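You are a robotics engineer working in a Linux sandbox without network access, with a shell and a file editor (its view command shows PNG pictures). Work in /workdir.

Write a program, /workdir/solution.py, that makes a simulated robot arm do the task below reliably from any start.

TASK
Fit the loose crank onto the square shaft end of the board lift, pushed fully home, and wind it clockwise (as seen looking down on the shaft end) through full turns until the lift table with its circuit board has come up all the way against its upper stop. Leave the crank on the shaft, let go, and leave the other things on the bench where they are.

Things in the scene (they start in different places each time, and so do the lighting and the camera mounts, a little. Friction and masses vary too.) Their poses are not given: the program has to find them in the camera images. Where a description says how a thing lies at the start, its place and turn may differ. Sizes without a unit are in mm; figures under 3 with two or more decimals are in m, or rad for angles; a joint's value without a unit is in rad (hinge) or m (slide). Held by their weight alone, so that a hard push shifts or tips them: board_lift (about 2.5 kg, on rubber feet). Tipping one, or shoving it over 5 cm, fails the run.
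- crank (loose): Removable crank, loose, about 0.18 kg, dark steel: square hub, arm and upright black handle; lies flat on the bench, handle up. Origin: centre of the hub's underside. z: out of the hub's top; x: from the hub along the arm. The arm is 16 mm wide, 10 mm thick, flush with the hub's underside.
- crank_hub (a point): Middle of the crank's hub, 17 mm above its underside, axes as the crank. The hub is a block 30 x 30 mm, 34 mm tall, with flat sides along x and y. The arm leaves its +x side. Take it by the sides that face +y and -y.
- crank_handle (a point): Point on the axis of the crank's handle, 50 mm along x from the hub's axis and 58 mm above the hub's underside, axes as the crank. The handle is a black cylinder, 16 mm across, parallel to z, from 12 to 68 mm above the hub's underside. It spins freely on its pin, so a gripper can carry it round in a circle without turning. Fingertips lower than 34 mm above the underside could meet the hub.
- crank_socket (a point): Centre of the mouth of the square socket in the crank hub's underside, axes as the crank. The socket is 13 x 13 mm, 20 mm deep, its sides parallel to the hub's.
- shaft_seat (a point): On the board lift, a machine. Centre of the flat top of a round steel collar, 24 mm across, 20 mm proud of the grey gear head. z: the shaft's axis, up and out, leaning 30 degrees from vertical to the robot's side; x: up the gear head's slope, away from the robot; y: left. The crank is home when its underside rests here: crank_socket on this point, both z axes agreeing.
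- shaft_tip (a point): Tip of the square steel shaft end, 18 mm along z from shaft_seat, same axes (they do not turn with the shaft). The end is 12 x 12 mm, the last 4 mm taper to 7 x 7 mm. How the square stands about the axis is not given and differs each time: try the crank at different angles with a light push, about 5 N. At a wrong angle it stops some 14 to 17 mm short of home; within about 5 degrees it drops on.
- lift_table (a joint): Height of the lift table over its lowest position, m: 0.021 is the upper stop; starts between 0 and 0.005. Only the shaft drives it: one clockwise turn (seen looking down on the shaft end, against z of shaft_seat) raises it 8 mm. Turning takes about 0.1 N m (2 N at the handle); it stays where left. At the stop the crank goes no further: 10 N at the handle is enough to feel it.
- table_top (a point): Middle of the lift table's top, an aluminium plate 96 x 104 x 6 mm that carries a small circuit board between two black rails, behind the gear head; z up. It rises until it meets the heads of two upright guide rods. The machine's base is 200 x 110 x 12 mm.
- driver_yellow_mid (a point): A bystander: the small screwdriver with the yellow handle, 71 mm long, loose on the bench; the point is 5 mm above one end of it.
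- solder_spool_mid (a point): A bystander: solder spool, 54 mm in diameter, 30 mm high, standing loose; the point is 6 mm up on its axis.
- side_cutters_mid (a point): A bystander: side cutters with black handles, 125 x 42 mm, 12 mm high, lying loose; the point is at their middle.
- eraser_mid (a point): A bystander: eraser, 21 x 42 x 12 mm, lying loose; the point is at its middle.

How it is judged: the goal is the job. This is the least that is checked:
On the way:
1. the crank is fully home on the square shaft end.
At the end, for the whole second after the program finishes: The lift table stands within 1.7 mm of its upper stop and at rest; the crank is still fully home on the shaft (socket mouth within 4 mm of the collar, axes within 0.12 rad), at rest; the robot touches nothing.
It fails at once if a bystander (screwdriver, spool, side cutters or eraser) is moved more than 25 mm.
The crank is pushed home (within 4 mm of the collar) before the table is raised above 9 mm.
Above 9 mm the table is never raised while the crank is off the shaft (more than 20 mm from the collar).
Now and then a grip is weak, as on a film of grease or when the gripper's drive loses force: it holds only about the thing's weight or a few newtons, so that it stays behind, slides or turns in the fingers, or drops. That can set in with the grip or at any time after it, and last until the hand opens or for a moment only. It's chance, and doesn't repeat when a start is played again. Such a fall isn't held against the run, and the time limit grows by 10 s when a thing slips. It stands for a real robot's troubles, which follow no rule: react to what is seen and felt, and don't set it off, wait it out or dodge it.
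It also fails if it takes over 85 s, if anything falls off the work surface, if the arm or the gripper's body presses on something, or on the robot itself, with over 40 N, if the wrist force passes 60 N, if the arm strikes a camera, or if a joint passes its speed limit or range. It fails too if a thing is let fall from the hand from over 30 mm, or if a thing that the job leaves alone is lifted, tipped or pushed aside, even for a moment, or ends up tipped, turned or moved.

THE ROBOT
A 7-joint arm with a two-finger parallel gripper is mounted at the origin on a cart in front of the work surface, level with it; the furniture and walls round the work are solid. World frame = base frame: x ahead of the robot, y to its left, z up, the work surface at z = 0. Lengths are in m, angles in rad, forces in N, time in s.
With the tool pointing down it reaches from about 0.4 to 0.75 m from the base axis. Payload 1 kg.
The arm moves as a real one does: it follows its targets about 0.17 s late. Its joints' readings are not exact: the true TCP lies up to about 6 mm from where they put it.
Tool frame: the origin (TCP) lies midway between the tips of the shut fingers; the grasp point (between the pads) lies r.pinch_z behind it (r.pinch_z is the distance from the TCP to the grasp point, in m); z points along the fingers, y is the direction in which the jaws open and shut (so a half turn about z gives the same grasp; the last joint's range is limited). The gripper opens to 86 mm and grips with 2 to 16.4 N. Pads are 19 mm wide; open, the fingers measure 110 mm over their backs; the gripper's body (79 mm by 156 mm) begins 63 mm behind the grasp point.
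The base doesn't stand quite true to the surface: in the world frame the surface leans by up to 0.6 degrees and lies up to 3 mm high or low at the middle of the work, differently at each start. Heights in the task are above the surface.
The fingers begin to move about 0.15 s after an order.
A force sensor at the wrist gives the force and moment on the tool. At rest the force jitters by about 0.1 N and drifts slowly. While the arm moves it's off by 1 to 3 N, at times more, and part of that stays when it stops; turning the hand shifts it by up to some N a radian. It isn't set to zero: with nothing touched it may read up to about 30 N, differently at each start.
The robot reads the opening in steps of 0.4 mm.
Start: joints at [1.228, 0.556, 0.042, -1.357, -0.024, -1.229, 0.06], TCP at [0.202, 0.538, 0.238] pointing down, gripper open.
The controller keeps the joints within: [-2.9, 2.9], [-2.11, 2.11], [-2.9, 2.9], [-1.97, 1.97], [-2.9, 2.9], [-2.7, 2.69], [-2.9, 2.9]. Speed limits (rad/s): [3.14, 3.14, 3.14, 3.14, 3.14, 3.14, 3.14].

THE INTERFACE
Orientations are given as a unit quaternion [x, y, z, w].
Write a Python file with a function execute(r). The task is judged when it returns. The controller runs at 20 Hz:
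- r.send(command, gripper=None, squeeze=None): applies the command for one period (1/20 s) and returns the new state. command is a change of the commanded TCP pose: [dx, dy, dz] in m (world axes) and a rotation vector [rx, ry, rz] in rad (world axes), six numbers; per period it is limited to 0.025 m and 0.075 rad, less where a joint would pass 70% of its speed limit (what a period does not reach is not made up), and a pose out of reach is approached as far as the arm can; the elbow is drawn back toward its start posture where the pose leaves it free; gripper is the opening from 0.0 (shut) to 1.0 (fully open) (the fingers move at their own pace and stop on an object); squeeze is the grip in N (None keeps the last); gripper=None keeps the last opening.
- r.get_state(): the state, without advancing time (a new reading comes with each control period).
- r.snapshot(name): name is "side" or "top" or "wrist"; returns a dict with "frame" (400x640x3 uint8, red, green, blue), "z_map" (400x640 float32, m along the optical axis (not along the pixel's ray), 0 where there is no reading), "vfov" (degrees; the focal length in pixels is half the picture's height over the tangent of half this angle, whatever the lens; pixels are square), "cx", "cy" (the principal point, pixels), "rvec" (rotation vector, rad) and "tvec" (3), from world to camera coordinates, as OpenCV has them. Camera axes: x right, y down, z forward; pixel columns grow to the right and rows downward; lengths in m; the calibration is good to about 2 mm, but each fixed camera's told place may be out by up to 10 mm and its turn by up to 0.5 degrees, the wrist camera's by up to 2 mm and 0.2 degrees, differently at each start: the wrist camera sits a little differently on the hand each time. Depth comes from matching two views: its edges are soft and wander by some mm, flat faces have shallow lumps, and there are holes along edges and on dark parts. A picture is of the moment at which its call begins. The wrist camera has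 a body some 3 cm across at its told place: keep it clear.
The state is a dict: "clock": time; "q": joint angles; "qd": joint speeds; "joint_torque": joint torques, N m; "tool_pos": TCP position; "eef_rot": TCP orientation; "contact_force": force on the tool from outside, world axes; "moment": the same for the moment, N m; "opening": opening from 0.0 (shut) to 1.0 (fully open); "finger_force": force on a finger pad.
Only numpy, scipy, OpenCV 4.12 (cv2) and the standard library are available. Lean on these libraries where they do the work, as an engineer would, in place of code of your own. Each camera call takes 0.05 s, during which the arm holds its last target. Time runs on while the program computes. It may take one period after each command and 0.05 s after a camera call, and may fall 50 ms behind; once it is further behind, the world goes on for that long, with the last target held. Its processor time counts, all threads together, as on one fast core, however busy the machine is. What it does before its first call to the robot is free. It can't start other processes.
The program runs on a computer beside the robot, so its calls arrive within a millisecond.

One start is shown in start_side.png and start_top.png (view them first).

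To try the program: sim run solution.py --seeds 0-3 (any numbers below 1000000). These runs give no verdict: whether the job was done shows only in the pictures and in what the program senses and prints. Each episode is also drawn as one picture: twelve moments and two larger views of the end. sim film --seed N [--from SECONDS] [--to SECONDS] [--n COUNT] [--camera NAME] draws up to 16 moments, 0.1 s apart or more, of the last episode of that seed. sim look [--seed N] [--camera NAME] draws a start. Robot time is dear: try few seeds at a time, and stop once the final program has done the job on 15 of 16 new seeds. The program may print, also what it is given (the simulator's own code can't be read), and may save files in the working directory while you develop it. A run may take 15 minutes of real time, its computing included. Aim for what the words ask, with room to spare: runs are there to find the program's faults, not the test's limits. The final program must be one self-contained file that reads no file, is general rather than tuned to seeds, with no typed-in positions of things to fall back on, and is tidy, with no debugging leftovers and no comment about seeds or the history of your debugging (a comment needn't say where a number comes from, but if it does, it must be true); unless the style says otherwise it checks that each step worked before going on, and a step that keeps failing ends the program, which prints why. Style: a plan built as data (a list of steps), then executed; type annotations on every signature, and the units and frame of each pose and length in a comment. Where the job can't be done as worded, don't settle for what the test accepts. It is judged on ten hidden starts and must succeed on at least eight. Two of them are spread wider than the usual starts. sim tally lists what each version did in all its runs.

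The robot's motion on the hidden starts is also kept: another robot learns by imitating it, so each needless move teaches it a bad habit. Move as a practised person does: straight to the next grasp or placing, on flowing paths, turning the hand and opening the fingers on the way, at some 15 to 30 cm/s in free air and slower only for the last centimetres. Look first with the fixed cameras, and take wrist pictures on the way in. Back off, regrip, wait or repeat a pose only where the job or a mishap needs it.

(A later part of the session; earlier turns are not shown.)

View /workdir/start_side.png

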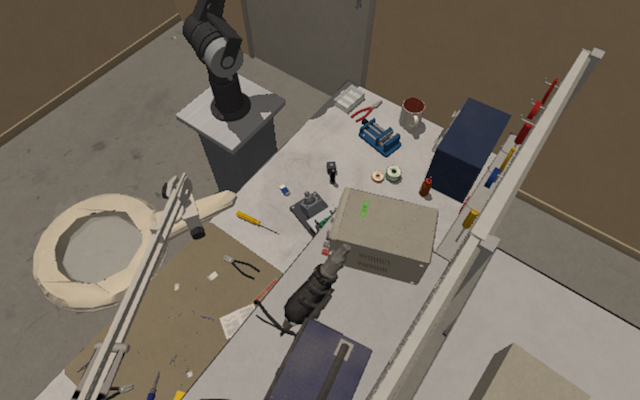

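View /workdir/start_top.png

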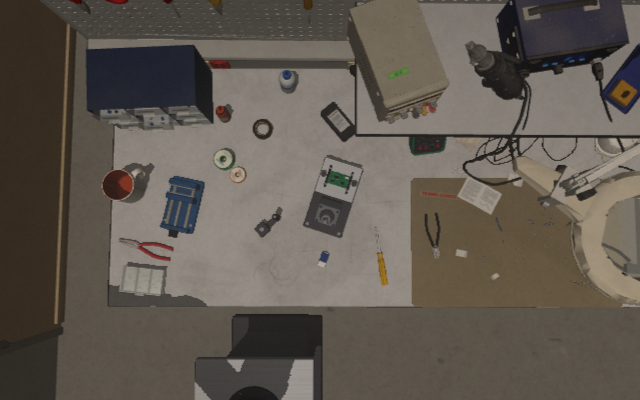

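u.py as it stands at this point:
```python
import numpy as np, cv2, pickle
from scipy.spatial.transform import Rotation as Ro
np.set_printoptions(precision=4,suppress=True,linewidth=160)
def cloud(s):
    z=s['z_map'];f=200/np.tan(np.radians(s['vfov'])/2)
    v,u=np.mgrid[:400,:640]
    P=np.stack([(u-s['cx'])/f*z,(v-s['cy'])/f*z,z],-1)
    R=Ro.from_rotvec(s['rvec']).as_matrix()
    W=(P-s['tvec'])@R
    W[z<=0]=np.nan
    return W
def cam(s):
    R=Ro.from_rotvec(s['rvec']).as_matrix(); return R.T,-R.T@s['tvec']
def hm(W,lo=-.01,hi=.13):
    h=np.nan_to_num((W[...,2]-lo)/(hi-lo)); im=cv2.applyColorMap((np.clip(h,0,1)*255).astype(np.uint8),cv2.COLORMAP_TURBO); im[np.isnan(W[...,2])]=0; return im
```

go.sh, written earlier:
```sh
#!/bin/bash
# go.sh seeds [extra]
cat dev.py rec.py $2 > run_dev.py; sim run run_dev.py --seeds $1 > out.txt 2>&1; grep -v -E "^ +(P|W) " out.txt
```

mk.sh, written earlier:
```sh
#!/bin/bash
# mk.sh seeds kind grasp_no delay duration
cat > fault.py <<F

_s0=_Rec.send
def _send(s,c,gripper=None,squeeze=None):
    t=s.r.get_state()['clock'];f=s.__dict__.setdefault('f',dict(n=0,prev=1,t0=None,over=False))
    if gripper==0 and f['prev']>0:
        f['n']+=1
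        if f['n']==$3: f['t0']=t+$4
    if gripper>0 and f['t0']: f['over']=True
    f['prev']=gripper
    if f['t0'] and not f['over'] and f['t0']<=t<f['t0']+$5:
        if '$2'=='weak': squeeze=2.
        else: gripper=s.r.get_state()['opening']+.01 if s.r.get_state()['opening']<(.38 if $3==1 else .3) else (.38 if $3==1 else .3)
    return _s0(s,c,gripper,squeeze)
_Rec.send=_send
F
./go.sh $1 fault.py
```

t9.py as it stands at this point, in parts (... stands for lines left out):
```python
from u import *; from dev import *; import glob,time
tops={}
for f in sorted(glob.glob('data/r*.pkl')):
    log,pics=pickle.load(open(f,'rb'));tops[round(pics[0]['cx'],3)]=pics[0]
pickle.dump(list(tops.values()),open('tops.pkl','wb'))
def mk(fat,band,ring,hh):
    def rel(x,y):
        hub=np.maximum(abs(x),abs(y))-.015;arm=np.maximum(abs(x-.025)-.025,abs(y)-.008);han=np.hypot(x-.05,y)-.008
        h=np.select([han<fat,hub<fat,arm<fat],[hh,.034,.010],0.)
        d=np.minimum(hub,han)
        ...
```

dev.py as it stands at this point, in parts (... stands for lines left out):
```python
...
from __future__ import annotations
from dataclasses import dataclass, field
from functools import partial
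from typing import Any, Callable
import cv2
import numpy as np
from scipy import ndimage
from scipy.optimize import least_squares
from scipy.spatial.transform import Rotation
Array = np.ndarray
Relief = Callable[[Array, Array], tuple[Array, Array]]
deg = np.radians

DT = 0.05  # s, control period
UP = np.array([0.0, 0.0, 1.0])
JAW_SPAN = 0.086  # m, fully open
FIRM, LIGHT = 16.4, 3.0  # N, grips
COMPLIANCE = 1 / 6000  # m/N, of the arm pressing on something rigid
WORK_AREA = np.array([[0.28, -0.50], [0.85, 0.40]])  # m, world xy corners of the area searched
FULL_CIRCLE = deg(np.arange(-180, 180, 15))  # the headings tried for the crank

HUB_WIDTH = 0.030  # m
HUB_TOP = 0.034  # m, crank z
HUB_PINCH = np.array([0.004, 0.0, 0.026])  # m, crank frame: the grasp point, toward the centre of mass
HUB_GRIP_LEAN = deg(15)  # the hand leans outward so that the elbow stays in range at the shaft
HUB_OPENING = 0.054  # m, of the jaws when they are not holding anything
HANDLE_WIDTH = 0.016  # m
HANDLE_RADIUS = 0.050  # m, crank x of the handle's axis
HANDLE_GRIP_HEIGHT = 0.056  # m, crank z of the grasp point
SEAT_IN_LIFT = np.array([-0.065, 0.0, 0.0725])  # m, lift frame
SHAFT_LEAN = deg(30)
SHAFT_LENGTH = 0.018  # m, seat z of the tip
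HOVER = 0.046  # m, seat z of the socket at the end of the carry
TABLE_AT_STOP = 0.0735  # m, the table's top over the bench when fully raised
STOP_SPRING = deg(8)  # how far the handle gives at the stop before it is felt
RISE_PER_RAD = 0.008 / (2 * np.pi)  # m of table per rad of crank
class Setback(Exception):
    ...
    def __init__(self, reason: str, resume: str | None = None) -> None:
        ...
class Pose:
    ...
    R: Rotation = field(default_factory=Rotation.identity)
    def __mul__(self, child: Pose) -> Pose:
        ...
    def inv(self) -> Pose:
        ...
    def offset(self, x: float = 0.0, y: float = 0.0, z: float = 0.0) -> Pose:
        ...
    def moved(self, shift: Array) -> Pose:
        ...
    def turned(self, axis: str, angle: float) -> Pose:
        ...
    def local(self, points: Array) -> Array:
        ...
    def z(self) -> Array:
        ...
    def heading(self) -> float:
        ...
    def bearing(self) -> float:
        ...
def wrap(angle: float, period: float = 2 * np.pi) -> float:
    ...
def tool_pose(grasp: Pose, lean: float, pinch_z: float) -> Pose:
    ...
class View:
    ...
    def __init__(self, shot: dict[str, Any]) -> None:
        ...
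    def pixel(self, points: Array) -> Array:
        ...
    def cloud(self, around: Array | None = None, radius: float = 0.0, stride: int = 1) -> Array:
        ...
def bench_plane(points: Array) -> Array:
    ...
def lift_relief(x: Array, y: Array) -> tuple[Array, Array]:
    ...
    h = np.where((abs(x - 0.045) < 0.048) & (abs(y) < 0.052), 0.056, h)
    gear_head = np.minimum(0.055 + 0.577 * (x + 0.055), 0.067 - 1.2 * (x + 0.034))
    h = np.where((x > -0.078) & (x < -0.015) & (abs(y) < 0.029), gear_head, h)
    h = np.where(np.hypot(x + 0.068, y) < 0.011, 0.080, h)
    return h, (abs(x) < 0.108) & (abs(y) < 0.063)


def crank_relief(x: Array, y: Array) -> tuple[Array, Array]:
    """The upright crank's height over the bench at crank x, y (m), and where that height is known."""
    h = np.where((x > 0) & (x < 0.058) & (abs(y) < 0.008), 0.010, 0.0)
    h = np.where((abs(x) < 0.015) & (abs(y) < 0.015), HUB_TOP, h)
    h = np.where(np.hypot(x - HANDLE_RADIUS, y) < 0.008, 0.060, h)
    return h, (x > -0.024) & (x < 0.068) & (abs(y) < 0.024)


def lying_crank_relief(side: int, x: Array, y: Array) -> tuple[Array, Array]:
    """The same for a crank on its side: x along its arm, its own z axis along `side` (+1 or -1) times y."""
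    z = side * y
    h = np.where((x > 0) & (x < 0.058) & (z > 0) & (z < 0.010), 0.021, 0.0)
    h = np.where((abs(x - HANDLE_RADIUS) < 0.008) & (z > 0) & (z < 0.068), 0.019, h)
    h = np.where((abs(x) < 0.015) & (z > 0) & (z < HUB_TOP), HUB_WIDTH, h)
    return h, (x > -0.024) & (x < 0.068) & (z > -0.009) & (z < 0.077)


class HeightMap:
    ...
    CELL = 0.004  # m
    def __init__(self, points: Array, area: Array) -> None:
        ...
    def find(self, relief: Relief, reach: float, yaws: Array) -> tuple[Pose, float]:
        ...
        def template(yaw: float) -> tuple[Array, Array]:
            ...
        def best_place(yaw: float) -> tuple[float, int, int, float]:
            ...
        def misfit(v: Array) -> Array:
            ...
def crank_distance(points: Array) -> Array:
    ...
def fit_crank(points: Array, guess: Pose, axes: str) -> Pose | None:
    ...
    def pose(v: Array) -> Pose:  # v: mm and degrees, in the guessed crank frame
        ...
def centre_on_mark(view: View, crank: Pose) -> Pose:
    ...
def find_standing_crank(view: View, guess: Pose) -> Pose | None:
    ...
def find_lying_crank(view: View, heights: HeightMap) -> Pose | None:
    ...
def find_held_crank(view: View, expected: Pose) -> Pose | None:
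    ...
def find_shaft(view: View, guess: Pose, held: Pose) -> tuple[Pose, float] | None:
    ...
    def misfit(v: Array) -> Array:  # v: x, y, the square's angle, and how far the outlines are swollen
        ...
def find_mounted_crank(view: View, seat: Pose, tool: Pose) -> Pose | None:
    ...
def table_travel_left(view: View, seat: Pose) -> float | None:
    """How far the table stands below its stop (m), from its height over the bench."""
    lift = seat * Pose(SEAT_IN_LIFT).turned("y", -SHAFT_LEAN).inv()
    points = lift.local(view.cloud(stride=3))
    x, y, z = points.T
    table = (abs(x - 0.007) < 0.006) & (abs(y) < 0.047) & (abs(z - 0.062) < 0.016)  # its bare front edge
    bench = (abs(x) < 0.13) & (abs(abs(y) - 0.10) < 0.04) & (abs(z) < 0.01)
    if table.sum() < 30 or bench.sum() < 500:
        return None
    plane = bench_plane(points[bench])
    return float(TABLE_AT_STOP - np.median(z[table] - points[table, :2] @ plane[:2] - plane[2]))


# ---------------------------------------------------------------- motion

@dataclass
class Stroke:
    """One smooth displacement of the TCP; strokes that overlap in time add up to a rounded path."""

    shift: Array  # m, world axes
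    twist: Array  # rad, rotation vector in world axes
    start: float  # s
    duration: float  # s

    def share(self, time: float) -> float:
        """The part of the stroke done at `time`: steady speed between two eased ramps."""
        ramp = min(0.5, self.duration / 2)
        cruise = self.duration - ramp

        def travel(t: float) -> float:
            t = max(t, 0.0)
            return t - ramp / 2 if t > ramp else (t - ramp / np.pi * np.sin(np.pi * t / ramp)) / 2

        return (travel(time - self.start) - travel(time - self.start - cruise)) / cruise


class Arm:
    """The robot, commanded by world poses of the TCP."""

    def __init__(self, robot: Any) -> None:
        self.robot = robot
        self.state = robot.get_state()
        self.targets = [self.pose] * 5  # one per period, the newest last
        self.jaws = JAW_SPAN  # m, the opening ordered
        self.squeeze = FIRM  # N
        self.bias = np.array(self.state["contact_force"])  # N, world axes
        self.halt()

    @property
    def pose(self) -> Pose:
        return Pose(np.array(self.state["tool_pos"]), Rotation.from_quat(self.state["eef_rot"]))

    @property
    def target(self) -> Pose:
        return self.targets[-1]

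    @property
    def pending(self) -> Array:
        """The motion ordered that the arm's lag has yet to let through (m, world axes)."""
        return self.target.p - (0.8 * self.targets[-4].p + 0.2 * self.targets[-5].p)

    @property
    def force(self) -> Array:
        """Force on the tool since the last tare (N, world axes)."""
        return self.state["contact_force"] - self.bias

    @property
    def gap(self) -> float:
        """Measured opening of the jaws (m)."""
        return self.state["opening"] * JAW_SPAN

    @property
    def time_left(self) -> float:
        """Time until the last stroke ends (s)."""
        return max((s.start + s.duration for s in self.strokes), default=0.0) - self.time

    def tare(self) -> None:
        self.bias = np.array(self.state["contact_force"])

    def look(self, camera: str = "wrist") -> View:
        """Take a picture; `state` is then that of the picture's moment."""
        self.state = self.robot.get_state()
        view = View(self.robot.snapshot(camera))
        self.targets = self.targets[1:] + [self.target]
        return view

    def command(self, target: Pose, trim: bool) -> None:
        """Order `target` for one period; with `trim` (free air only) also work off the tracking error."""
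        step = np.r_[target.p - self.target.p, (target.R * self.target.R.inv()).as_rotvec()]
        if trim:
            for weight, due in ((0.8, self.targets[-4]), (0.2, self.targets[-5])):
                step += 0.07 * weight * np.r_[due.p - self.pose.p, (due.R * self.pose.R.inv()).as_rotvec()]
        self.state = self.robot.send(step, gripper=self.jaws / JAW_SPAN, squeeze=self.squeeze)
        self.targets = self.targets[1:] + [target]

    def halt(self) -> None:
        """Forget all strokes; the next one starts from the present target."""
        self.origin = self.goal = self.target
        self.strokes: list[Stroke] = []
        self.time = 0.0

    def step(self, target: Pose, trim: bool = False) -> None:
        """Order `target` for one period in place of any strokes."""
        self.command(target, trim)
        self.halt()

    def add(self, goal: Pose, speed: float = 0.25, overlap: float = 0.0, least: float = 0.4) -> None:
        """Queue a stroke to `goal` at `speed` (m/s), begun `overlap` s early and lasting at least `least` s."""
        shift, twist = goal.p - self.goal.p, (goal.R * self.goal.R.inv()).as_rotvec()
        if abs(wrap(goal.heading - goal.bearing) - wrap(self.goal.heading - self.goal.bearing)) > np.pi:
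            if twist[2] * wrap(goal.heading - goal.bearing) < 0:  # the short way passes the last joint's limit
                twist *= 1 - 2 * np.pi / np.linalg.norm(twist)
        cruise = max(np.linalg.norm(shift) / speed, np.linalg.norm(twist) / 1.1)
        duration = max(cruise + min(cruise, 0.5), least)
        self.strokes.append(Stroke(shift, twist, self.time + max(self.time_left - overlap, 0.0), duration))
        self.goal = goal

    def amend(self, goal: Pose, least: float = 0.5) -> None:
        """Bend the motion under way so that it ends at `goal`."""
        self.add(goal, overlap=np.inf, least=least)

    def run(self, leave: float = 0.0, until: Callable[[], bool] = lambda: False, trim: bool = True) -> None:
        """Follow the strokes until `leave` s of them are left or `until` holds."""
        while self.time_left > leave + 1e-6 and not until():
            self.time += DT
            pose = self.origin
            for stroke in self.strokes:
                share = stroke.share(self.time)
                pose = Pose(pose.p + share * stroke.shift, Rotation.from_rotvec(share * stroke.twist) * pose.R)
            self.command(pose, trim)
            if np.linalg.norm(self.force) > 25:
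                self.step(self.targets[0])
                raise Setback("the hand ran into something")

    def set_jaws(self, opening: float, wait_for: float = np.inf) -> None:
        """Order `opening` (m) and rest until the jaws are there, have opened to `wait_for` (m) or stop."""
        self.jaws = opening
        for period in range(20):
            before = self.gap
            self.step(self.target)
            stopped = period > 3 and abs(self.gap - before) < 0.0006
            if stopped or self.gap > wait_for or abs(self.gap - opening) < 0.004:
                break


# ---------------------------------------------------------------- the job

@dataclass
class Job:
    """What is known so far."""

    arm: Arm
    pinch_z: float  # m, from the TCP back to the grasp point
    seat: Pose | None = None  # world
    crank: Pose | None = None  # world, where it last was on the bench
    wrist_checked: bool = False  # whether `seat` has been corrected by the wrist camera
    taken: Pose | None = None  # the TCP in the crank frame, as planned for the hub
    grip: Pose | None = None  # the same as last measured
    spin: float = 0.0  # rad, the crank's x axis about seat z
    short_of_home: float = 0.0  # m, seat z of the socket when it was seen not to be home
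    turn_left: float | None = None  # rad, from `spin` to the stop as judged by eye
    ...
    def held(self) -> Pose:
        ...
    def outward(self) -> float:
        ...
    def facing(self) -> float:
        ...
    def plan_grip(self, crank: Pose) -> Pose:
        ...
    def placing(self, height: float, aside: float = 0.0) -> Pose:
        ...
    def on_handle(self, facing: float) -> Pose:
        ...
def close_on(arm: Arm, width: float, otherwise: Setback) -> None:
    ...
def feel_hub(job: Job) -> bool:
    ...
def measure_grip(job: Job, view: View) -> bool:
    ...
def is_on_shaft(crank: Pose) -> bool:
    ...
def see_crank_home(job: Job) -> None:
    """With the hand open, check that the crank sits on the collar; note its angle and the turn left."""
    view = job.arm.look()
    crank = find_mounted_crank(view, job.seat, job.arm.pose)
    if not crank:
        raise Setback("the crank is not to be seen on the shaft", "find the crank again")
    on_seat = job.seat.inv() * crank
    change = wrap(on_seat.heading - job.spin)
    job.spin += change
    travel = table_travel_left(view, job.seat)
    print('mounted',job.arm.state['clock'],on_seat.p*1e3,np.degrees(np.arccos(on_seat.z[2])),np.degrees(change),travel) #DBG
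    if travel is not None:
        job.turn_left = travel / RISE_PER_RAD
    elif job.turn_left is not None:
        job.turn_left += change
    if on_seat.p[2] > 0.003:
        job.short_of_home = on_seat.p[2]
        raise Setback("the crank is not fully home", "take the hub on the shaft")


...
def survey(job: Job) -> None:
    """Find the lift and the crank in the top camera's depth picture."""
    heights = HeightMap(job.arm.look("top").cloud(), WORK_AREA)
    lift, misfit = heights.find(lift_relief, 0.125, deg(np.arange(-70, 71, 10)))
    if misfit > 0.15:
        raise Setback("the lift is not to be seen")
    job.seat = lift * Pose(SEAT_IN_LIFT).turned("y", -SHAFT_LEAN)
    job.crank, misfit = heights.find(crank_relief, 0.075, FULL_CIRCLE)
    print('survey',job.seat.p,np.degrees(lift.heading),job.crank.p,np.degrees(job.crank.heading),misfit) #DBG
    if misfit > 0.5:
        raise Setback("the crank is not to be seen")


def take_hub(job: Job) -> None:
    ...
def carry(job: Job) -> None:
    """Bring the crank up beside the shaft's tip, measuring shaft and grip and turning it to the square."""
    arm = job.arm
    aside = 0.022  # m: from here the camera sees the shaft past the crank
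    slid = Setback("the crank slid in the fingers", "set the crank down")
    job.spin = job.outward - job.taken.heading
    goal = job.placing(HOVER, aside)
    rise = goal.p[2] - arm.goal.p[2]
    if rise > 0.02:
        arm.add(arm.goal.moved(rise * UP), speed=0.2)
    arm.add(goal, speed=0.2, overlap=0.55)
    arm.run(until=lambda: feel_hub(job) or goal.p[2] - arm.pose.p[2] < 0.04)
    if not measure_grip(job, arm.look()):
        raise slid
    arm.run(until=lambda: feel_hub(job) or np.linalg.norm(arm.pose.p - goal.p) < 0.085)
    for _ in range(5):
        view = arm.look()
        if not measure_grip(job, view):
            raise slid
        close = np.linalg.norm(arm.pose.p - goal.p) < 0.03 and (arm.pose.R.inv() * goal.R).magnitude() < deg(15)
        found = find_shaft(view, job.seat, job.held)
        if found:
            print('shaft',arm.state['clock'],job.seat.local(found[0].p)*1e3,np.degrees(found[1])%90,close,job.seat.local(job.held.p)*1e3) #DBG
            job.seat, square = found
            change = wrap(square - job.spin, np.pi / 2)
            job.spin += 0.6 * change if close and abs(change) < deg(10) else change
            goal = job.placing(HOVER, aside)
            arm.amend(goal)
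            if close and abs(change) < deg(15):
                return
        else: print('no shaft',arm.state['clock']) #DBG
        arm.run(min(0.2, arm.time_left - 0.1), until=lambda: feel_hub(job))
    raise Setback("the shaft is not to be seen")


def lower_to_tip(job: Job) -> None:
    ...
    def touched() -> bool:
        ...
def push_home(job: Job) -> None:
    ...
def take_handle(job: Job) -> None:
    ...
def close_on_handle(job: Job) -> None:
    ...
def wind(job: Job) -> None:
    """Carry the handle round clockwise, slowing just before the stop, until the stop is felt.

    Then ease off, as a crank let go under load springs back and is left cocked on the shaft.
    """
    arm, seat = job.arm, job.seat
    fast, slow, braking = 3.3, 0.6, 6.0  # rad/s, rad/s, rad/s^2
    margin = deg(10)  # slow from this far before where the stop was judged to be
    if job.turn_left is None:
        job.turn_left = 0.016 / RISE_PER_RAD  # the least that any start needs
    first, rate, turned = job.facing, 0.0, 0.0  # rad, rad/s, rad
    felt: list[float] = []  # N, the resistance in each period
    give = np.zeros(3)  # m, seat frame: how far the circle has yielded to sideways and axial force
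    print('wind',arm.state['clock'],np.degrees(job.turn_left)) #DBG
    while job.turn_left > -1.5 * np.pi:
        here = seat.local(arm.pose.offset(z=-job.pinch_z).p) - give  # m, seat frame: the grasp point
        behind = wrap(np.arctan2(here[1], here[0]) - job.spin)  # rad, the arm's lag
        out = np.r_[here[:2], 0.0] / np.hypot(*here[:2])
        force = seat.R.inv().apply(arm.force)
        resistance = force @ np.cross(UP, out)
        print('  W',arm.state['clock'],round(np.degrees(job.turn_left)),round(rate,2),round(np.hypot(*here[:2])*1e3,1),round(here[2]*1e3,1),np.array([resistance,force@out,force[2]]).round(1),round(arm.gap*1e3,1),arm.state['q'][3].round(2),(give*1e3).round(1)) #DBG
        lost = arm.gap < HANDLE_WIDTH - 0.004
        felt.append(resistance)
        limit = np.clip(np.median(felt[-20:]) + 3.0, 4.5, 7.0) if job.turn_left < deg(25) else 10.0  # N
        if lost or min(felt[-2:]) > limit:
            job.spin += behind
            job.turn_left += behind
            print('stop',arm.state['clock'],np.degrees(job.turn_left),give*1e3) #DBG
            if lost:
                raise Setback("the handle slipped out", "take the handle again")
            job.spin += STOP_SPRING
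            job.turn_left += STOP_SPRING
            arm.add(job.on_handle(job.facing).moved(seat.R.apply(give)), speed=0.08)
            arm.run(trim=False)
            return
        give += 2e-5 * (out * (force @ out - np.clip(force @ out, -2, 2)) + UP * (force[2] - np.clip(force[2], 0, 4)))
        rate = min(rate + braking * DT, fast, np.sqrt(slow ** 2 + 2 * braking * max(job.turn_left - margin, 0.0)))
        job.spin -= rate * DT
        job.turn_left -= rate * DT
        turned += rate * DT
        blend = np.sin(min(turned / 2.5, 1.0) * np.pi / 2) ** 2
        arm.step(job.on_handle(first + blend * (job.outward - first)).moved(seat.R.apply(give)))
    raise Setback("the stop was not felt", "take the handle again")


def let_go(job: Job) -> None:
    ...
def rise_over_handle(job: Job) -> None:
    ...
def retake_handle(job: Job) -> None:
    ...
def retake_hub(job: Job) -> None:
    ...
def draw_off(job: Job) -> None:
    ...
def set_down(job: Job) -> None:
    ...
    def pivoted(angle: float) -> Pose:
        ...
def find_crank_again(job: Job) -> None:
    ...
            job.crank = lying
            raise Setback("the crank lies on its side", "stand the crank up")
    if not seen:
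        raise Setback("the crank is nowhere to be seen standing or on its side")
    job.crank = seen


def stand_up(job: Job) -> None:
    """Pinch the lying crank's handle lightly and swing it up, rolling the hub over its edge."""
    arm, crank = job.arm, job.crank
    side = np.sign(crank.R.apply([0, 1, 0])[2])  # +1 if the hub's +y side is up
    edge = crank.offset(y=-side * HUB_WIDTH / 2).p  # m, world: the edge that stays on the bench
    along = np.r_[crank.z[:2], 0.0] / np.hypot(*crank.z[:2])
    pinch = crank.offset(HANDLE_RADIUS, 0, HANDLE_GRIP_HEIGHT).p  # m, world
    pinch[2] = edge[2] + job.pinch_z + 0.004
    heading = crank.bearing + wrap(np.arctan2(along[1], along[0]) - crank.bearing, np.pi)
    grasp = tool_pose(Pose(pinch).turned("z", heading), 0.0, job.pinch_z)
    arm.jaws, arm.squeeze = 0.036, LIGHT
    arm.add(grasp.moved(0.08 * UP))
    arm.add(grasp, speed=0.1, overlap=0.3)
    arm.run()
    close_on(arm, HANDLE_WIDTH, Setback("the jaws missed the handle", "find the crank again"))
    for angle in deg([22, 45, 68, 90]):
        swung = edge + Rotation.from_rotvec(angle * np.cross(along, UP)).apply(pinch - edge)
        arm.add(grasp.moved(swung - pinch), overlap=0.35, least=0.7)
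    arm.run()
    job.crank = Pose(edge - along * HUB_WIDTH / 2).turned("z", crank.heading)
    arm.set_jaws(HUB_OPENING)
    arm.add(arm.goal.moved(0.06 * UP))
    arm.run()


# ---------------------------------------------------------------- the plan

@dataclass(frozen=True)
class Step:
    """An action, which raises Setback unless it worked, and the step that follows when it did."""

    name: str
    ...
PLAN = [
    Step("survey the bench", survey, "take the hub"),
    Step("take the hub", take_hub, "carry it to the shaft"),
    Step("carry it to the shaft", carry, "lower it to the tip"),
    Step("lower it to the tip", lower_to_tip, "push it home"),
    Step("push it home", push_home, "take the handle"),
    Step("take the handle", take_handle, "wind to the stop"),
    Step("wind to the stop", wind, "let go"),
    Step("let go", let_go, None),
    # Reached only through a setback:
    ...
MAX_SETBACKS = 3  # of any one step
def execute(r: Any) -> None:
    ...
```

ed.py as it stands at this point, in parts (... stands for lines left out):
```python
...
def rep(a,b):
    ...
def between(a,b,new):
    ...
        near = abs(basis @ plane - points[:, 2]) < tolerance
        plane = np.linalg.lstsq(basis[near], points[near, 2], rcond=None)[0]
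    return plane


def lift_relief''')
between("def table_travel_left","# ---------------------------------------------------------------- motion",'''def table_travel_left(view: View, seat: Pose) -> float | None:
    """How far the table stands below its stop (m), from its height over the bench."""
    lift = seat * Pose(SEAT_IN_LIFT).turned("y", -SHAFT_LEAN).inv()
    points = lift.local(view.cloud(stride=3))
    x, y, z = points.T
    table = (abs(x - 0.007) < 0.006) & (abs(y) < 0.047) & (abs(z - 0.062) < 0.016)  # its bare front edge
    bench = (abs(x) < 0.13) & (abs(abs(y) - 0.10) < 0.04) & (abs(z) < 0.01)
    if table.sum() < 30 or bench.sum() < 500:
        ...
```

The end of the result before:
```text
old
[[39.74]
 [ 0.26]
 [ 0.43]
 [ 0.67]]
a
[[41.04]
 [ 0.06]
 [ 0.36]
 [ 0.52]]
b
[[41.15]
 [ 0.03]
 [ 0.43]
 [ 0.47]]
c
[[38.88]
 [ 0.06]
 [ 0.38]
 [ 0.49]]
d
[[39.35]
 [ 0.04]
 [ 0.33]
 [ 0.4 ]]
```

```bash
cd /workdir; sed -i "s/round(pics\[0\]\['cx'\],3)/round(float(pics[0]['tvec'][2]),5)/" t9.py; python3 t9.py
```

```text
old
[[-16.01   4.4   30.9   27.66  34.52 -57.66  52.19  11.8    2.97  -5.96  10.47 -42.24  -1.63  39.74]
 [  0.15   0.12   0.23   0.18   0.18   0.09   0.36   0.14   0.14   0.17   0.28   0.17   0.21   0.26]
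 [  0.4    0.38   0.36   0.4    0.42   0.42   0.45   0.41   0.34   0.39   0.38   0.45   0.42   0.43]
 [  0.42   0.5    0.43   0.5    0.47   0.5    0.47   0.5    0.45   0.52   0.5    0.51   0.48   0.67]]
a
[[-13.83   4.87  33.85  27.77  34.83 -57.3   54.34  12.83   3.45  -5.7   13.99 -41.46  -0.69  41.04]
 [  0.03   0.03   0.05   0.03   0.04   0.02   0.09   0.03   0.03   0.03   0.08   0.02   0.04   0.06]
 [  0.33   0.35   0.33   0.34   0.37   0.34   0.37   0.37   0.32   0.34   0.36   0.37   0.38   0.36]
 [  0.44   0.55   0.47   0.55   0.5    0.56   0.6    0.59   0.46   0.6    0.62   0.54   0.49   0.52]]
b
[[-15.55   4.32  31.61  28.62  34.14 -56.86  54.22  12.47   3.08  -5.34  12.06 -43.55  -2.24  41.15]
 [  0.01   0.02   0.03   0.02   0.02   0.01   0.05   0.02   0.02   0.01   0.06   0.01   0.02   0.03]
 [  0.44   0.45   0.19   0.23   0.23   0.21   0.45   0.19   0.19   0.21   0.43   0.48   0.21   0.43]
 [  0.47   0.43   0.37   0.44   0.47   0.47   0.51   0.41   0.38   0.44   0.46   0.48   0.37   0.47]]
c
[[-16.02   3.17  31.12  27.18  34.17 -57.94  52.21  11.49   3.13  -6.28  10.8  -42.25  -1.5   38.88]
 [  0.07   0.09   0.1    0.05   0.07   0.07   0.12   0.11   0.09   0.06   0.13   0.04   0.05   0.06]
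 [  0.41   0.44   0.41   0.39   0.42   0.41   0.42   0.46   0.4    0.42   0.42   0.42   0.39   0.38]
 [  0.52   0.52   0.38   0.5    0.49   0.49   0.52   0.5    0.43   0.46   0.52   0.54   0.42   0.49]]
d
[[-16.07   3.2   31.52  27.2   34.51 -58.13  52.53  12.15   2.82  -6.59  10.73 -42.63  -2.27  39.35]
 [  0.06   0.08   0.08   0.04   0.05   0.06   0.08   0.09   0.08   0.06   0.1    0.04   0.04   0.04]
 [  0.36   0.38   0.29   0.34   0.37   0.36   0.36   0.33   0.35   0.36   0.37   0.36   0.34   0.33]
 [  0.41   0.42   0.32   0.38   0.4    0.43   0.43   0.39   0.34   0.45   0.41   0.41   0.33   0.4 ]]
```

```bash
cd /workdir; cat > ed.py <<'E'
s=open('dev.py').read()
def rep(a,b):
    global s
    assert s.count(a)==1,a
    s=s.replace(a,b)
def between(a,b,new):
    global s
    i=s.index(a);j=s.index(b,i);s=s[:i]+new+s[j:]
between("def crank_relief","def lying_crank_relief",'''def crank_relief(x: Array, y: Array) -> tuple[Array, Array]:
    """The same for the standing crank at crank x, y (m), 2 mm stouter as its soft depth edges make it."""
    handle = np.hypot(x - HANDLE_RADIUS, y) - 0.010
    hub = np.maximum(abs(x), abs(y)) - 0.017
    arm = np.maximum(abs(x - 0.025) - 0.027, abs(y) - 0.010)
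    return np.select([handle < 0, hub < 0, arm < 0], [0.060, HUB_TOP, 0.010]), np.min([handle, hub, arm], 0) < 0.012


''')
rep("np.arange(-180, 180, 15)","np.arange(-180, 180, 10)")
rep("    if misfit > 0.5:\n","    if misfit > 0.35:\n")
rep("def table_travel_left(view: View, seat: Pose) -> float | None:\n    \"\"\"How far the table stands below its stop (m), from its height over the bench.\"\"\"","def table_travel_left(points: Array, seat: Pose) -> float | None:\n    \"\"\"How far the table stands below its stop (m), from its height over the bench in world points.\"\"\"")
rep("points = lift.local(view.cloud(stride=3))","points = lift.local(points)")
rep("table = (abs(x - 0.007) < 0.006) & (abs(y) < 0.047) & (abs(z - 0.062) < 0.016)  # its bare front edge","table = (abs(abs(x - 0.045) - 0.037) < 0.005) & (abs(y) < 0.045) & (abs(z - 0.062) < 0.016)  # its bare ends")
rep("table_travel_left(view, job.seat)","table_travel_left(view.cloud(stride=3), job.seat)")
rep('''    if travel is not None:
        job.turn_left = travel / RISE_PER_RAD
    elif job.turn_left is not None:
        job.turn_left += change
''','''    job.turn_left = job.turn_left + change if travel is None else travel / RISE_PER_RAD
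''')
rep("turn_left: float | None = None","turn_left: float = 0.0")
rep('''    if job.turn_left is None:
        job.turn_left = 0.016 / RISE_PER_RAD  # the least that any start needs
''','')
rep('''    heights = HeightMap(job.arm.look("top").cloud(), WORK_AREA)
''','''    points = job.arm.look("top").cloud()
    heights = HeightMap(points, WORK_AREA)
''')
rep('''    job.crank, misfit = heights''','''    travel = table_travel_left(points, job.seat)
    if travel is None:
        raise Setback("the lift's table is not to be seen")
    job.turn_left = travel / RISE_PER_RAD
    print('top travel',np.degrees(job.turn_left)) #DBG
    job.crank, misfit = heights''')
rep('"""Find the lift and the crank in','"""Find the lift, its table\'s height and the crank in')
rep("while job.turn_left > -1.5 * np.pi:","while job.turn_left > -deg(60):")
rep("        limit = np.clip(np.median(felt[-20:]) + 3.0, 4.5, 7.0) if job.turn_left < deg(25) else 10.0  # N\n",
"        # The lift slides on its feet at about 7 N, so the stop has to be felt below that.\n        limit = np.clip(np.median(felt[-30:]) + 3.0, 4.5, 6.0) if job.turn_left < deg(25) else 10.0  # N\n")
rep('''    raise Setback("the stop was not felt", "take the handle again")''','''    raise Setback("the stop was not felt where it should be", "let go")''')
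rep("0.6 * change if close","0.75 * change if close")
open('dev.py','w').write(s)
E
python3 ed.py; cat > t10.py <<'E'
from u import *; from dev import *
for s in pickle.load(open('tops.pkl','rb')):
    P=View(s).cloud();m=HeightMap(P,WORK_AREA);lift,e=m.find(lift_relief,.125,deg(np.arange(-70,71,10)));c,e2=m.find(crank_relief,.075,FULL_CIRCLE)
    seat=lift*Pose(SEAT_IN_LIFT).turned('y',-SHAFT_LEAN);print(seat.p,round(e,3),round(np.degrees(c.heading)),round(e2,2),round(table_travel_left(P,seat)*45000))
log,pics=pickle.load(open('data/r5203348551.pkl','rb'))
for p in pics[1:]:
    v=View(p);g,e=HeightMap(v.cloud(),p['state']['tool_pos'][:2]+np.array([[-.25],[.25]])).find(crank_relief,.075,FULL_CIRCLE);c=find_standing_crank(v,g);print(round(e,2),c and (c.p,np.degrees(c.heading)))
E
python3 t10.py
cat > fault3.py <<'E'

_fs=find_shaft
def find_shaft(*a):
    o=_fs(*a); return o and (o[0].offset(.001,.001),o[1]+deg(22))
E
./go.sh 13 fault3.py;  grep -E "^ +P" out.txt | awk 'NR%3==0'; ./mk.sh 12 open 1 1.9 0.5
```

```text
[ 0.5356 -0.2066  0.0774] 0.015 -16 0.07 813
[ 0.5721 -0.1594  0.0665] 0.016 3 0.09 885
[ 0.5778 -0.2192  0.0783] 0.018 31 0.1 849
[ 0.4853 -0.2291  0.0747] 0.02 27 0.05 986
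[ 0.5619 -0.2105  0.0688] 0.018 34 0.07 854
[ 0.5297 -0.1932  0.0667] 0.019 -58 0.07 913
[ 0.5637 -0.1043  0.0754] 0.028 52 0.12 970
[ 0.5111 -0.1985  0.0729] 0.018 11 0.11 776
[ 0.5132 -0.2286  0.0732] 0.019 3 0.09 810
[ 0.5006 -0.2112  0.067 ] 0.017 -6 0.06 944
[ 0.524  -0.1987  0.0707] 0.02 11 0.13 808
[ 0.4973 -0.1669  0.0787] 0.016 -42 0.04 884
[ 0.5392 -0.2141  0.0742] 0.023 -1 0.05 830
[ 0.5242 -0.2222  0.0692] 0.014 39 0.06 906
0.07 (array([0.5252, 0.0547, 0.0028]), np.float64(50.74325714226422))
0.29 None
0.35 None
0.05 (array([0.5263, 0.0552, 0.0025]), np.float64(50.51238030859376))
0.05 (array([0.5265, 0.0551, 0.0026]), np.float64(50.85054993774223))
0.05 (array([0.5261, 0.0552, 0.0026]), np.float64(50.48065482871611))
0.06 (array([0.5263, 0.0553, 0.0026]), np.float64(50.449794656150296))
0.05 (array([0.5265, 0.0553, 0.0026]), np.float64(50.93779084824795))
0.05 (array([0.5261, 0.055 , 0.0027]), np.float64(50.593638490064734))
0.05 (array([0.5263, 0.0554, 0.0027]), np.float64(50.55291805787947))
seed 13: ran (21.67 s, 0.23 s of it while the program computed)
  peaks (forces smoothed over 0.04 s; joint_speed as a share of its limit): {'wrist_N': 9.77, 'joint_speed': 0.27}
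  printed:
    top travel 969.515401791768
    survey [ 0.564 -0.104  0.075] -9.847554182443572 [0.532 0.069 0.004] 52.18639208274293 0.1170602248928069
    crank seen [-0.004 -0.013 -0.001] -1.3867779189042564
    grip 4.725 [ 0.146  2.112 -1.652] [ 0.    -0.885  0.   ] 16.22877913992852
    grip 5.375 [-0.002  2.181 -1.737] [ 0.    -0.692  0.   ] 16.22771590948105
    shaft 5.375 [-2.306  0.376  2.175] 1.3911523682408955 False [-14.137 100.841  58.201]
    grip 5.925 [ 0.165  2.241 -1.731] [ 0.    -0.757  0.   ] 16.22844162862748
    shaft 5.925 [-1.001  0.28   1.131] 2.8914307160113113 True [-2.798 37.476 48.892]
    grip 6.925 [-0.001  2.104 -1.757] [ 0.    -0.822 -0.   ] 16.229307129979134
    home 10.725 (array([-0.885, -0.792,  0.955]), np.float64(0.6699914200273026)) 1.4500000000000006
    mounted 11.625 [-0.95  -1.664  0.42 ] 0.7639133496740328 -5.622410798383746 0.020712969736908587
    wind 12.475 932.0836381608864
    stop 18.875 -17.81820415225207 [0.069 0.903 0.556]
    mounted 20.325 [ 0.153 -1.28   1.209] 5.428508104276299 7.680315212065218 None
    done: the table is at its stop and the crank is home
    saved data/r5421543672.pkl
seed 13 drawn, picture: /workdir/pics/film_30_13.png
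1 run
      P 7.275 [ 0.   0.  18.2] [ 0.   0.5 18.4] [-0.2 -0.  -0.2] 2.5
      P 7.425 [ 0.  0. 17.] [ 0.4  0.3 17.4] [-0.1 -0.  -0.1] 2.5
      P 7.575 [ 0.   0.  15.8] [ 0.2  0.  16.4] [-0.3 -0.2  0.2] 2.5
      P 7.725 [ 0.   0.  14.6] [-0.1 -0.4 15.5] [-0.3 -0.2  1.2] 2.5
      P 7.875 [ 0.   0.  14.1] [-0.2 -0.6 14.9] [-0.5 -0.2  4.7] 2.5
      P 8.025 [ 0.   0.  14.1] [-0.2 -0.6 14.6] [-0.8 -0.5  6.9] 2.5
      P 8.175 [ 0.   0.  14.4] [-0.1 -0.6 14.5] [-1.1 -0.9  8.2] 2.5
      P 8.325 [ 0.   0.  14.6] [-0.  -0.7 14.4] [-1.5  1.   8.6] 5.5
      P 8.475 [-0.   0.  14.6] [ 0.7 -0.8 14.1] [-3.5 -0.2  5.9] 8.5
      P 8.625 [-0.2 -0.  14.7] [ 0.8 -0.3 14.1] [-2.7 -2.2  9. ] 9.5
      P 8.775 [-0.3 -0.2 15. ] [ 0.8 -0.3 14.2] [-2.7 -2.   9. ] 6.5
      P 8.925 [-0.5 -0.2 15.4] [ 0.7 -0.6 14.1] [-2.   0.3 10.9] 3.5
      P 9.075 [-0.6 -0.2 15.2] [ 0.1 -0.7 12.3] [ 0.4 -0.5 -0. ] 0.5
      P 9.225 [-0.6 -0.2 14.6] [-0.1 -0.8 12.1] [ 1.1 -0.7  1.1] 0.5
      P 9.375 [-0.6 -0.2 13.4] [-0.2 -0.7 12.2] [ 0.7 -1.7 -3.2] 0.5
      P 9.525 [-0.6 -0.3 12.2] [-0.2 -0.7 12.2] [ 1.1 -2.1 -2.6] 0.5
      P 9.675 [-0.6 -0.4  8.5] [-0.2 -0.7 12.2] [ 0.8 -2.3 -0.2] 0.5
      P 9.825 [-0.6 -0.5  7.4] [-0.1 -0.7 11.9] [-0.5 -2.2  5.3] 0.5
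      P 9.975 [-0.6 -0.6  6.9] [-0.2 -0.7  9.4] [-0.5 -2.7  3.7] -2.5
      P 10.125 [-0.6 -0.7  7.1] [-0.2 -0.8  7.4] [-1.  -2.4  2.6] -4.5
      P 10.275 [-0.7 -0.8  4.4] [-0.3 -0.8  6.4] [-1.6 -2.3  1.6] -4.5
      P 10.425 [-0.7 -0.9  1.5] [-0.4 -0.8  4. ] [-1.  -3.1  1.3] -4.5
      P 10.575 [-0.7 -1.1  0.3] [-0.5 -0.8  1.5] [-0.6 -2.9  1.6] -4.5
seed 12: ran (11.74 s, 1.24 s of it while the program computed)
  peaks (forces smoothed over 0.04 s; joint_speed as a share of its limit): {'wrist_N': 7.07, 'joint_speed': 0.49}
  printed:
    top travel 775.8682113350536
    survey [ 0.511 -0.198  0.073] 8.566624874650485 [ 0.527  0.005 -0.   ] 11.48682322464683 0.10863031757118324
    crank seen [ 0.002 -0.013  0.003] -1.4462500701197942
    grip 4.9833 [ 0.436  0.845 -2.983] [ 0.    -1.593  0.   ] 16.32649975363165
    grip 5.7333 [ 0.489  0.809 -2.904] [ 0.    -1.388  0.   ] 16.325982003472745
    shaft 5.7333 [-3.767  0.726  1.992] 89.46046534245572 False [31.309 94.283 36.307]
    no grip 6.2333
    6.2 s, carry it to the shaft: the crank slid in the fingers
    6.4 s, set the crank down: the crank left the fingers
    refind [ 0.383 -0.305  0.002] -171.859603701014 0.5407285194078325
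    lying 1 [ 0.372 -0.292  0.002] -162.91209034245213 0.5505096255717448
    7.7 s, find the crank again: the crank is nowhere to be seen standing or on its side
    refind [0.555 0.174 0.002] 179.99999990913622 0.629487601546827
    lying -1 [0.598 0.153 0.002] 92.76927437171885 0.5598849621526374
    8.5 s, find the crank again: the crank is nowhere to be seen standing or on its side
    refind [0.504 0.192 0.001] 33.140028954611495 0.6703015692779816
    lying -1 [0.665 0.035 0.004] -144.41409218451201 0.5962319005473835
    9.3 s, find the crank again: the crank is nowhere to be seen standing or on its side
    refind [0.538 0.183 0.001] 82.3002226255381 0.72043332153255
    lying -1 [0.638 0.056 0.003] 51.77211000285182 0.6040434918067659
    10.1 s, find the crank again: the crank is nowhere to be seen standing or on its side
    giving up: 'find the crank again' keeps failing
    saved data/r5445710534.pkl
seed 12 drawn, picture: /workdir/pics/film_31_12.png
1 run
```

View /workdir/pics/film_31_12.png

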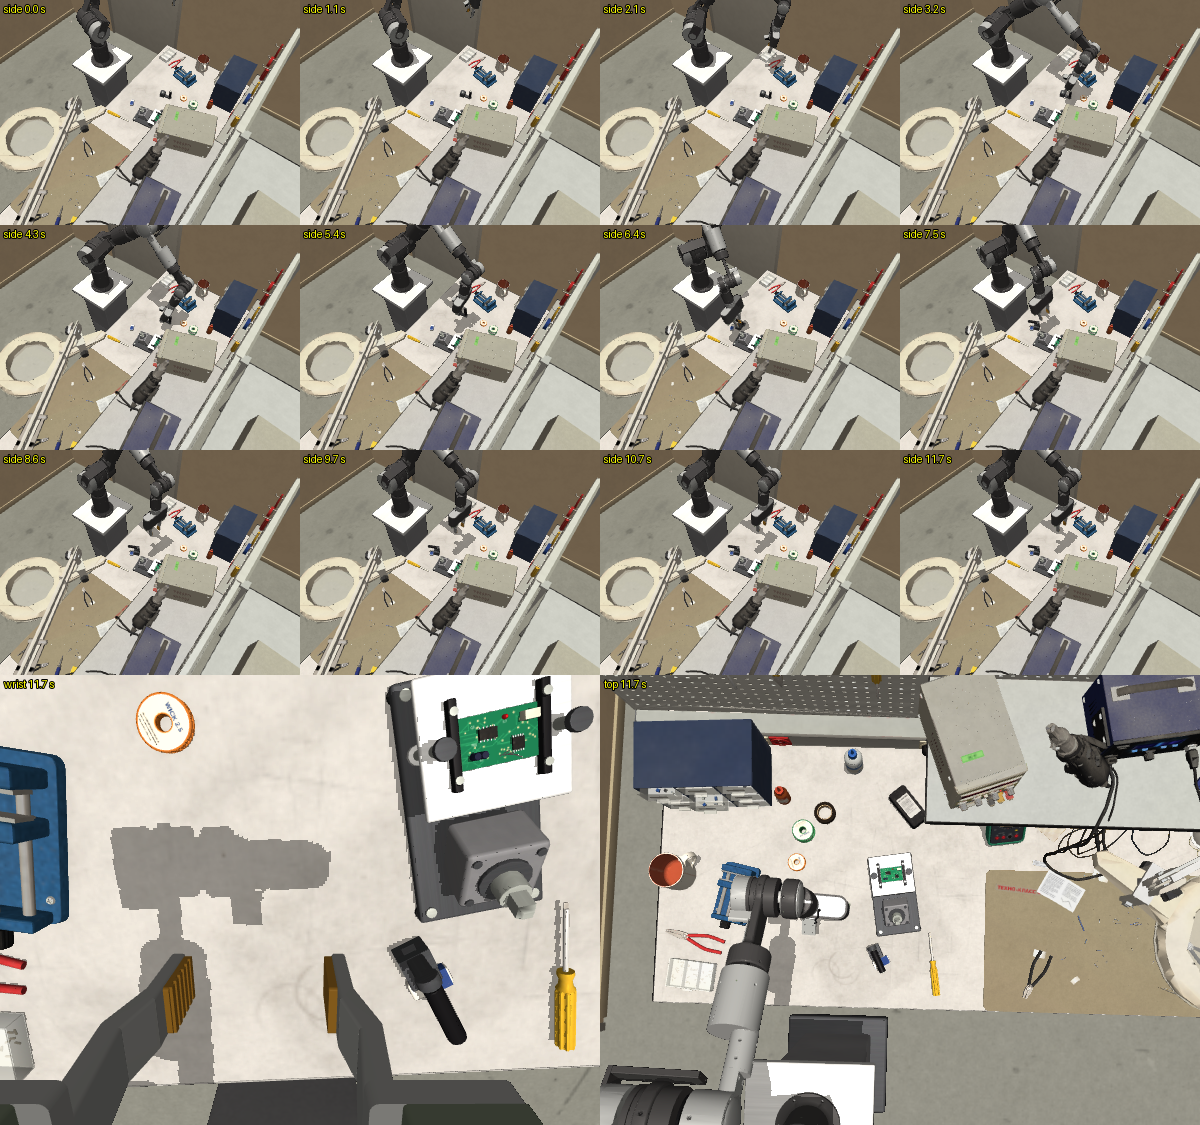

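```bash
cd /workdir; cat > fault4.py <<'E'

_done=[]
def _carry(job):
    if _done: return carry(job)
    _done.append(1);arm=job.arm
    arm.add(arm.goal.moved(.04*UP));arm.add(job.crank.offset(z=.045).turned('x',deg(-38))*job.taken,overlap=.2);arm.run()
    arm.jaws=.08;arm.hold=None
    for _ in range(14): arm.step(arm.target)
    arm.add(arm.goal.offset(z=-.06));arm.run()
    raise Setback('test drop','find the crank again')
PLAN[2]=Step(PLAN[2].name,_carry,PLAN[2].then)
E
./go.sh 12 fault4.py
```

```text
seed 12: ran (28.14 s, 0.99 s of it while the program computed)
  peaks (forces smoothed over 0.04 s; joint_speed as a share of its limit): {'wrist_N': 6.53, 'joint_speed': 0.31}
  printed:
    top travel 775.8682113350536
    survey [ 0.511 -0.198  0.073] 8.566624874650485 [ 0.527  0.005 -0.   ] 11.48682322464683 0.10863031757118324
    crank seen [ 0.002 -0.013  0.003] -1.3560819049535606
    6.7 s, carry it to the shaft: test drop
    refind [0.524 0.003 0.002] -81.59604393446634 0.22150834077634676
    lying 1 [ 0.508 -0.002  0.002] -74.40179431174853 0.12972438942592218
    8.4 s, find the crank again: the crank lies on its side
    refind [ 0.492 -0.003  0.002] -89.91482633094307 0.18963182068063397
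    lying 1 [ 0.476 -0.006  0.002] -82.82741115228555 0.14649572718564305
    14.5 s, find the crank again: the crank lies on its side
    refind [ 0.451 -0.009  0.001] -81.94528361126685 0.18699640622682825
    lying 1 [ 0.435 -0.014  0.001] -74.28725074329948 0.18386458835138364
    20.3 s, find the crank again: the crank lies on its side
    refind [ 0.407 -0.023  0.001] -65.46787899524142 0.18442437589398677
    lying 1 [ 0.394 -0.033  0.001] -58.18495902574966 0.1755245584226386
    26.5 s, find the crank again: the crank lies on its side
    giving up: 'find the crank again' keeps failing
    saved data/r5514804231.pkl
seed 12 drawn, picture: /workdir/pics/film_32_12.png
1 run
```

```bash
cd /workdir; sim film --seed 12 --from 9.8 --to 13.4 --n 16 --camera wrist; python3 - <<'E'
from u import *
log,pics=pickle.load(open('data/r5514804231.pkl','rb'))
f0=[s for s,*_ in log if s['clock']>9.9][0]
for s,*_ in log[::2]:
    if 9.9<s['clock']<13.3: print(round(s['clock'],2),(s['contact_force']-f0['contact_force']).round(1),(s['tool_pos']*1e3).round(1),round(s['opening']*86),round(s['finger_force'],1))
E
```

View /workdir/pics/part_3_12.png

```text
picture: /workdir/pics/part_3_12.png
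9.97 [0.1 0.3 0.2] [582.6 -34.7  61.7] 36 0.0
10.07 [-0.1  0.   0. ] [580.7 -34.5  50.8] 36 0.0
10.18 [-0.2  0.4 -0.3] [579.6 -34.5  40.4] 36 0.0
10.28 [ 0.4  0.1 -0.9] [578.8 -34.3  30.4] 36 0.0
10.38 [-0.7  0.4 -0.2] [578.1 -34.2  21.3] 36 0.0
10.47 [-0.1  0.1 -0.4] [577.7 -34.1  14.4] 36 0.0
10.57 [ 0.1  0.4 -0.5] [577.7 -34.   10.2] 36 0.0
10.68 [-0.1  0.3 -0.1] [577.9 -34.1   8.6] 36 0.0
10.78 [-0.1  0.5 -0.1] [578.1 -34.1   8. ] 36 0.0
10.88 [-0.3  0.  -0.1] [578.  -35.1   8. ] 25 0.0
10.97 [-0.1  0.5  0.5] [577.9 -35.6   7.9] 16 3.0
11.07 [-0.   0.8 -0.1] [577.8 -35.6   7.9] 16 3.0
11.18 [-0.3  0.7 -0.1] [577.7 -35.9   7.9] 16 3.0
11.28 [0.1 0.7 0.3] [577.  -36.3   7.7] 16 3.0
11.38 [-0.1  0.9 -1.3] [573.8 -37.    8.5] 16 3.0
11.47 [-1.1  0.5 -0.8] [571.2 -36.8  14.6] 16 3.0
11.57 [-0.2  0.7 -0.6] [569.5 -37.2  21.8] 16 3.0
11.68 [ 0.2  0.7 -0.9] [566.9 -37.9  28.3] 16 3.0
11.78 [ 0.1  0.4 -1. ] [563.2 -38.4  33.8] 16 3.0
11.88 [ 0.4  0.3 -1.4] [558.4 -39.5  38.3] 16 3.0
11.97 [ 0.7 -0.1 -0.5] [552.9 -41.5  42.2] 16 3.0
12.07 [ 0.5 -0.1  0. ] [547.3 -43.1  45.1] 16 3.0
12.18 [ 0.2  0.5 -0.2] [541.8 -44.8  47.4] 16 3.0
12.28 [0.1 0.5 0.5] [535.9 -46.5  49. ] 16 3.0
12.38 [ 0.6  0.1 -0.1] [530.  -48.3  49.9] 16 3.0
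12.47 [0.6 0.9 0.4] [523.9 -50.   50. ] 16 3.0
12.57 [0.3 1.4 1.1] [518.1 -51.4  49.6] 16 3.0
12.68 [0.1 0.9 0.4] [513.2 -52.7  49.1] 16 3.0
12.78 [0.2 0.6 0.9] [510.6 -53.4  48.8] 16 3.0
12.88 [0.6 0.9 1. ] [509.9 -53.6  48.7] 16 3.0
12.97 [-0.2  0.4 -0.6] [508. -54.  48.] 27 0.0
13.07 [ 0.1  0.5 -0.1] [508.6 -54.2  48.4] 45 0.0
13.18 [-0.3  0.6 -0.5] [508.2 -54.4  48.1] 53 0.0
13.28 [-0.2  0.4 -0.7] [508.3 -54.6  48.5] 54 0.0
```

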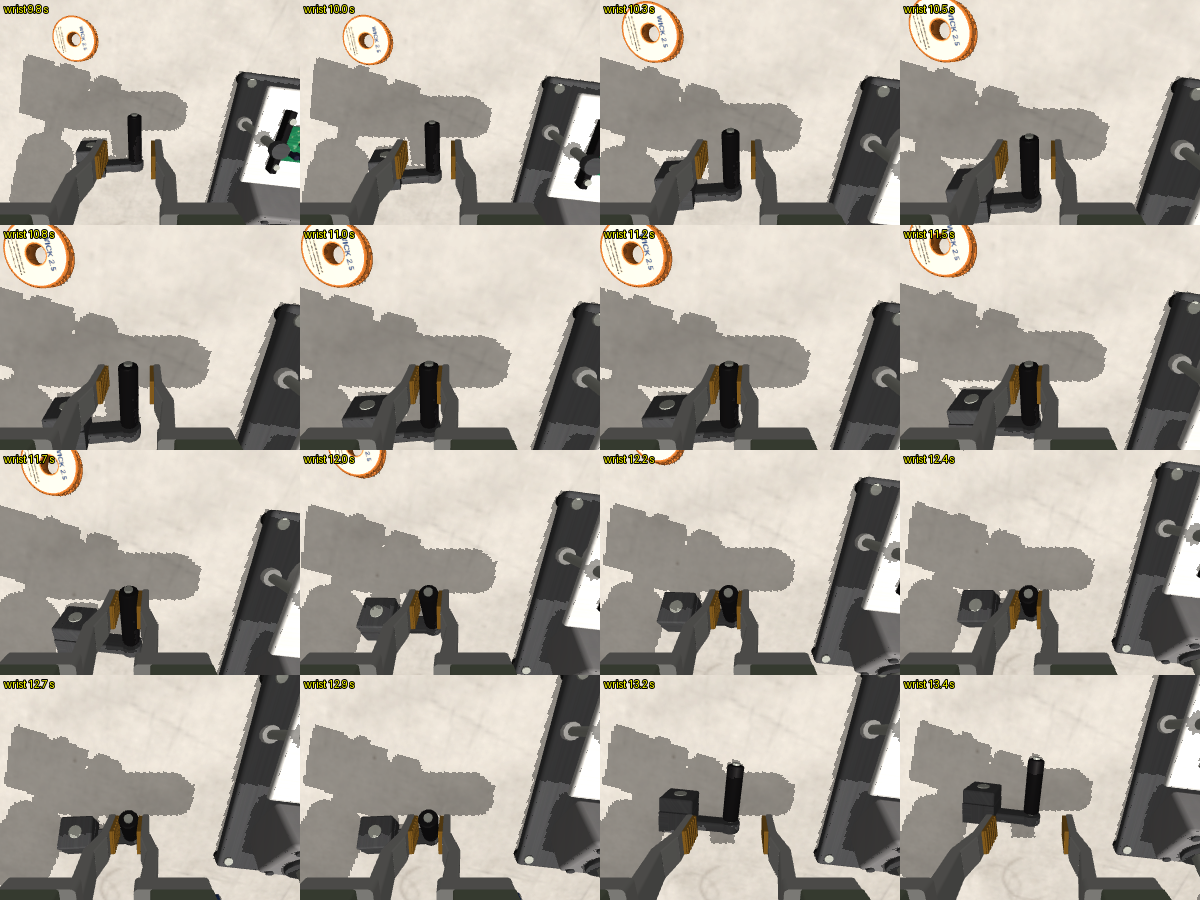

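```bash
cd /workdir; cat > ed.py <<'E'
s=open('dev.py').read()
def rep(a,b):
    global s
    assert s.count(a)==1,a
    s=s.replace(a,b)
def between(a,b,new):
    global s
    i=s.index(a);j=s.index(b,i);s=s[:i]+new+s[j:]
rep("16.4, 3.0  #","16.4, 2.0  #")
between("def stand_up","    job.crank = Pose(edge",'''def stand_up(job: Job) -> None:
    """Pinch the lying crank's handle lightly and swing it up, rolling the hub over its edge.

    The hand turns through half of the swing and the handle pivots between the pads for the rest.
    """
    arm, crank = job.arm, job.crank
    side = np.sign(crank.R.apply([0, 1, 0])[2])  # +1 if the hub's +y side is up
    edge = crank.offset(y=-side * HUB_WIDTH / 2).p  # m, world: the edge that stays on the bench
    along = np.r_[crank.z[:2], 0.0] / np.hypot(*crank.z[:2])
    axis = np.cross(along, UP)
    pinch = np.r_[crank.offset(HANDLE_RADIUS, 0, HANDLE_GRIP_HEIGHT).p[:2], edge[2] + 0.018]  # m, world
    heading = crank.bearing + wrap(np.arctan2(along[1], along[0]) - crank.bearing, np.pi)

    def swung(angle: float) -> Pose:
        point = edge + Rotation.from_rotvec(angle * axis).apply(pinch - edge)
        lean = Rotation.from_rotvec((angle / 2 - deg(25)) * axis)
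        return tool_pose(Pose(point, lean).turned("z", heading), 0.0, job.pinch_z)

    arm.jaws, arm.squeeze = 0.036, LIGHT
    arm.add(swung(0.0).moved(0.08 * UP))
    arm.add(swung(0.0), speed=0.1, overlap=0.3)
    arm.run()
    close_on(arm, HANDLE_WIDTH, Setback("the jaws missed the handle", "find the crank again"))
    for angle in deg([24, 48, 72, 95]):
        arm.add(swung(angle), overlap=0.35, least=0.7)
    arm.run()
''')
open('dev.py','w').write(s)
E
python3 ed.py; ./go.sh 12 fault4.py
```

```text
seed 12: ran (32.56 s, 0.66 s of it while the program computed)
  peaks (forces smoothed over 0.04 s; joint_speed as a share of its limit): {'wrist_N': 8.9, 'joint_speed': 0.64}
  printed:
    top travel 775.8682113350536
    survey [ 0.511 -0.198  0.073] 8.566624874650485 [ 0.527  0.005 -0.   ] 11.48682322464683 0.10863031757118324
    crank seen [ 0.002 -0.013  0.003] -1.1844401627484142
    6.9 s, carry it to the shaft: test drop
    refind [0.543 0.007 0.002] -108.07379666186301 0.20283401444376836
    lying 1 [0.527 0.01  0.002] -100.57803101014098 0.1104003038697008
    8.6 s, find the crank again: the crank lies on its side
    crank seen [-0.    -0.    -0.001] 0.23585097555461723
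    grip 17.8583 [-0.617  1.383 -6.02 ] [-0.   -1.38  0.  ] 16.08757447984317
    grip 18.8583 [-0.632  1.322 -6.108] [-0.    -1.335  0.   ] 16.08042725958967
    shaft 18.8583 [-3.982  0.677  2.832] 89.07969397287397 False [22.882 96.985 44.135]
    grip 19.3583 [-0.785  1.272 -6.099] [-0.    -1.224  0.   ] 16.080353143852335
    shaft 19.3583 [ 0.385  0.468 -0.04 ] 5.586770294671675 False [ 8.183 31.502 47.176]
    grip 19.7083 [-0.782  1.275 -6.063] [-0.    -1.398  0.   ] 16.085467459561187
    shaft 19.7083 [ 0.445  0.253 -0.011] 2.320205056429218 True [-0.702 20.015 46.901]
    grip 20.7083 [-0.867  1.324 -6.101] [-0.    -1.316  0.   ] 16.08720338590956
    home 22.6583 (array([ 0.129, -0.129,  0.856]), np.float64(0.22877390930003658)) 0.0
    mounted 23.6083 [0.646 1.366 0.16 ] 1.0736619101433953 -1.743331347565911 0.01704905289992162
    wind 24.4583 767.2073804964728
    stop 29.8083 -12.883498501763018 [-0.452  1.143  0.551]
    mounted 31.2083 [ 0.528 -0.724 -0.595] 0.8639315475826902 -0.01821554049337554 -2.917147643492768e-05
    done: the table is at its stop and the crank is home
    saved data/r5592707774.pkl
seed 12 drawn, picture: /workdir/pics/film_33_12.png
1 run
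```

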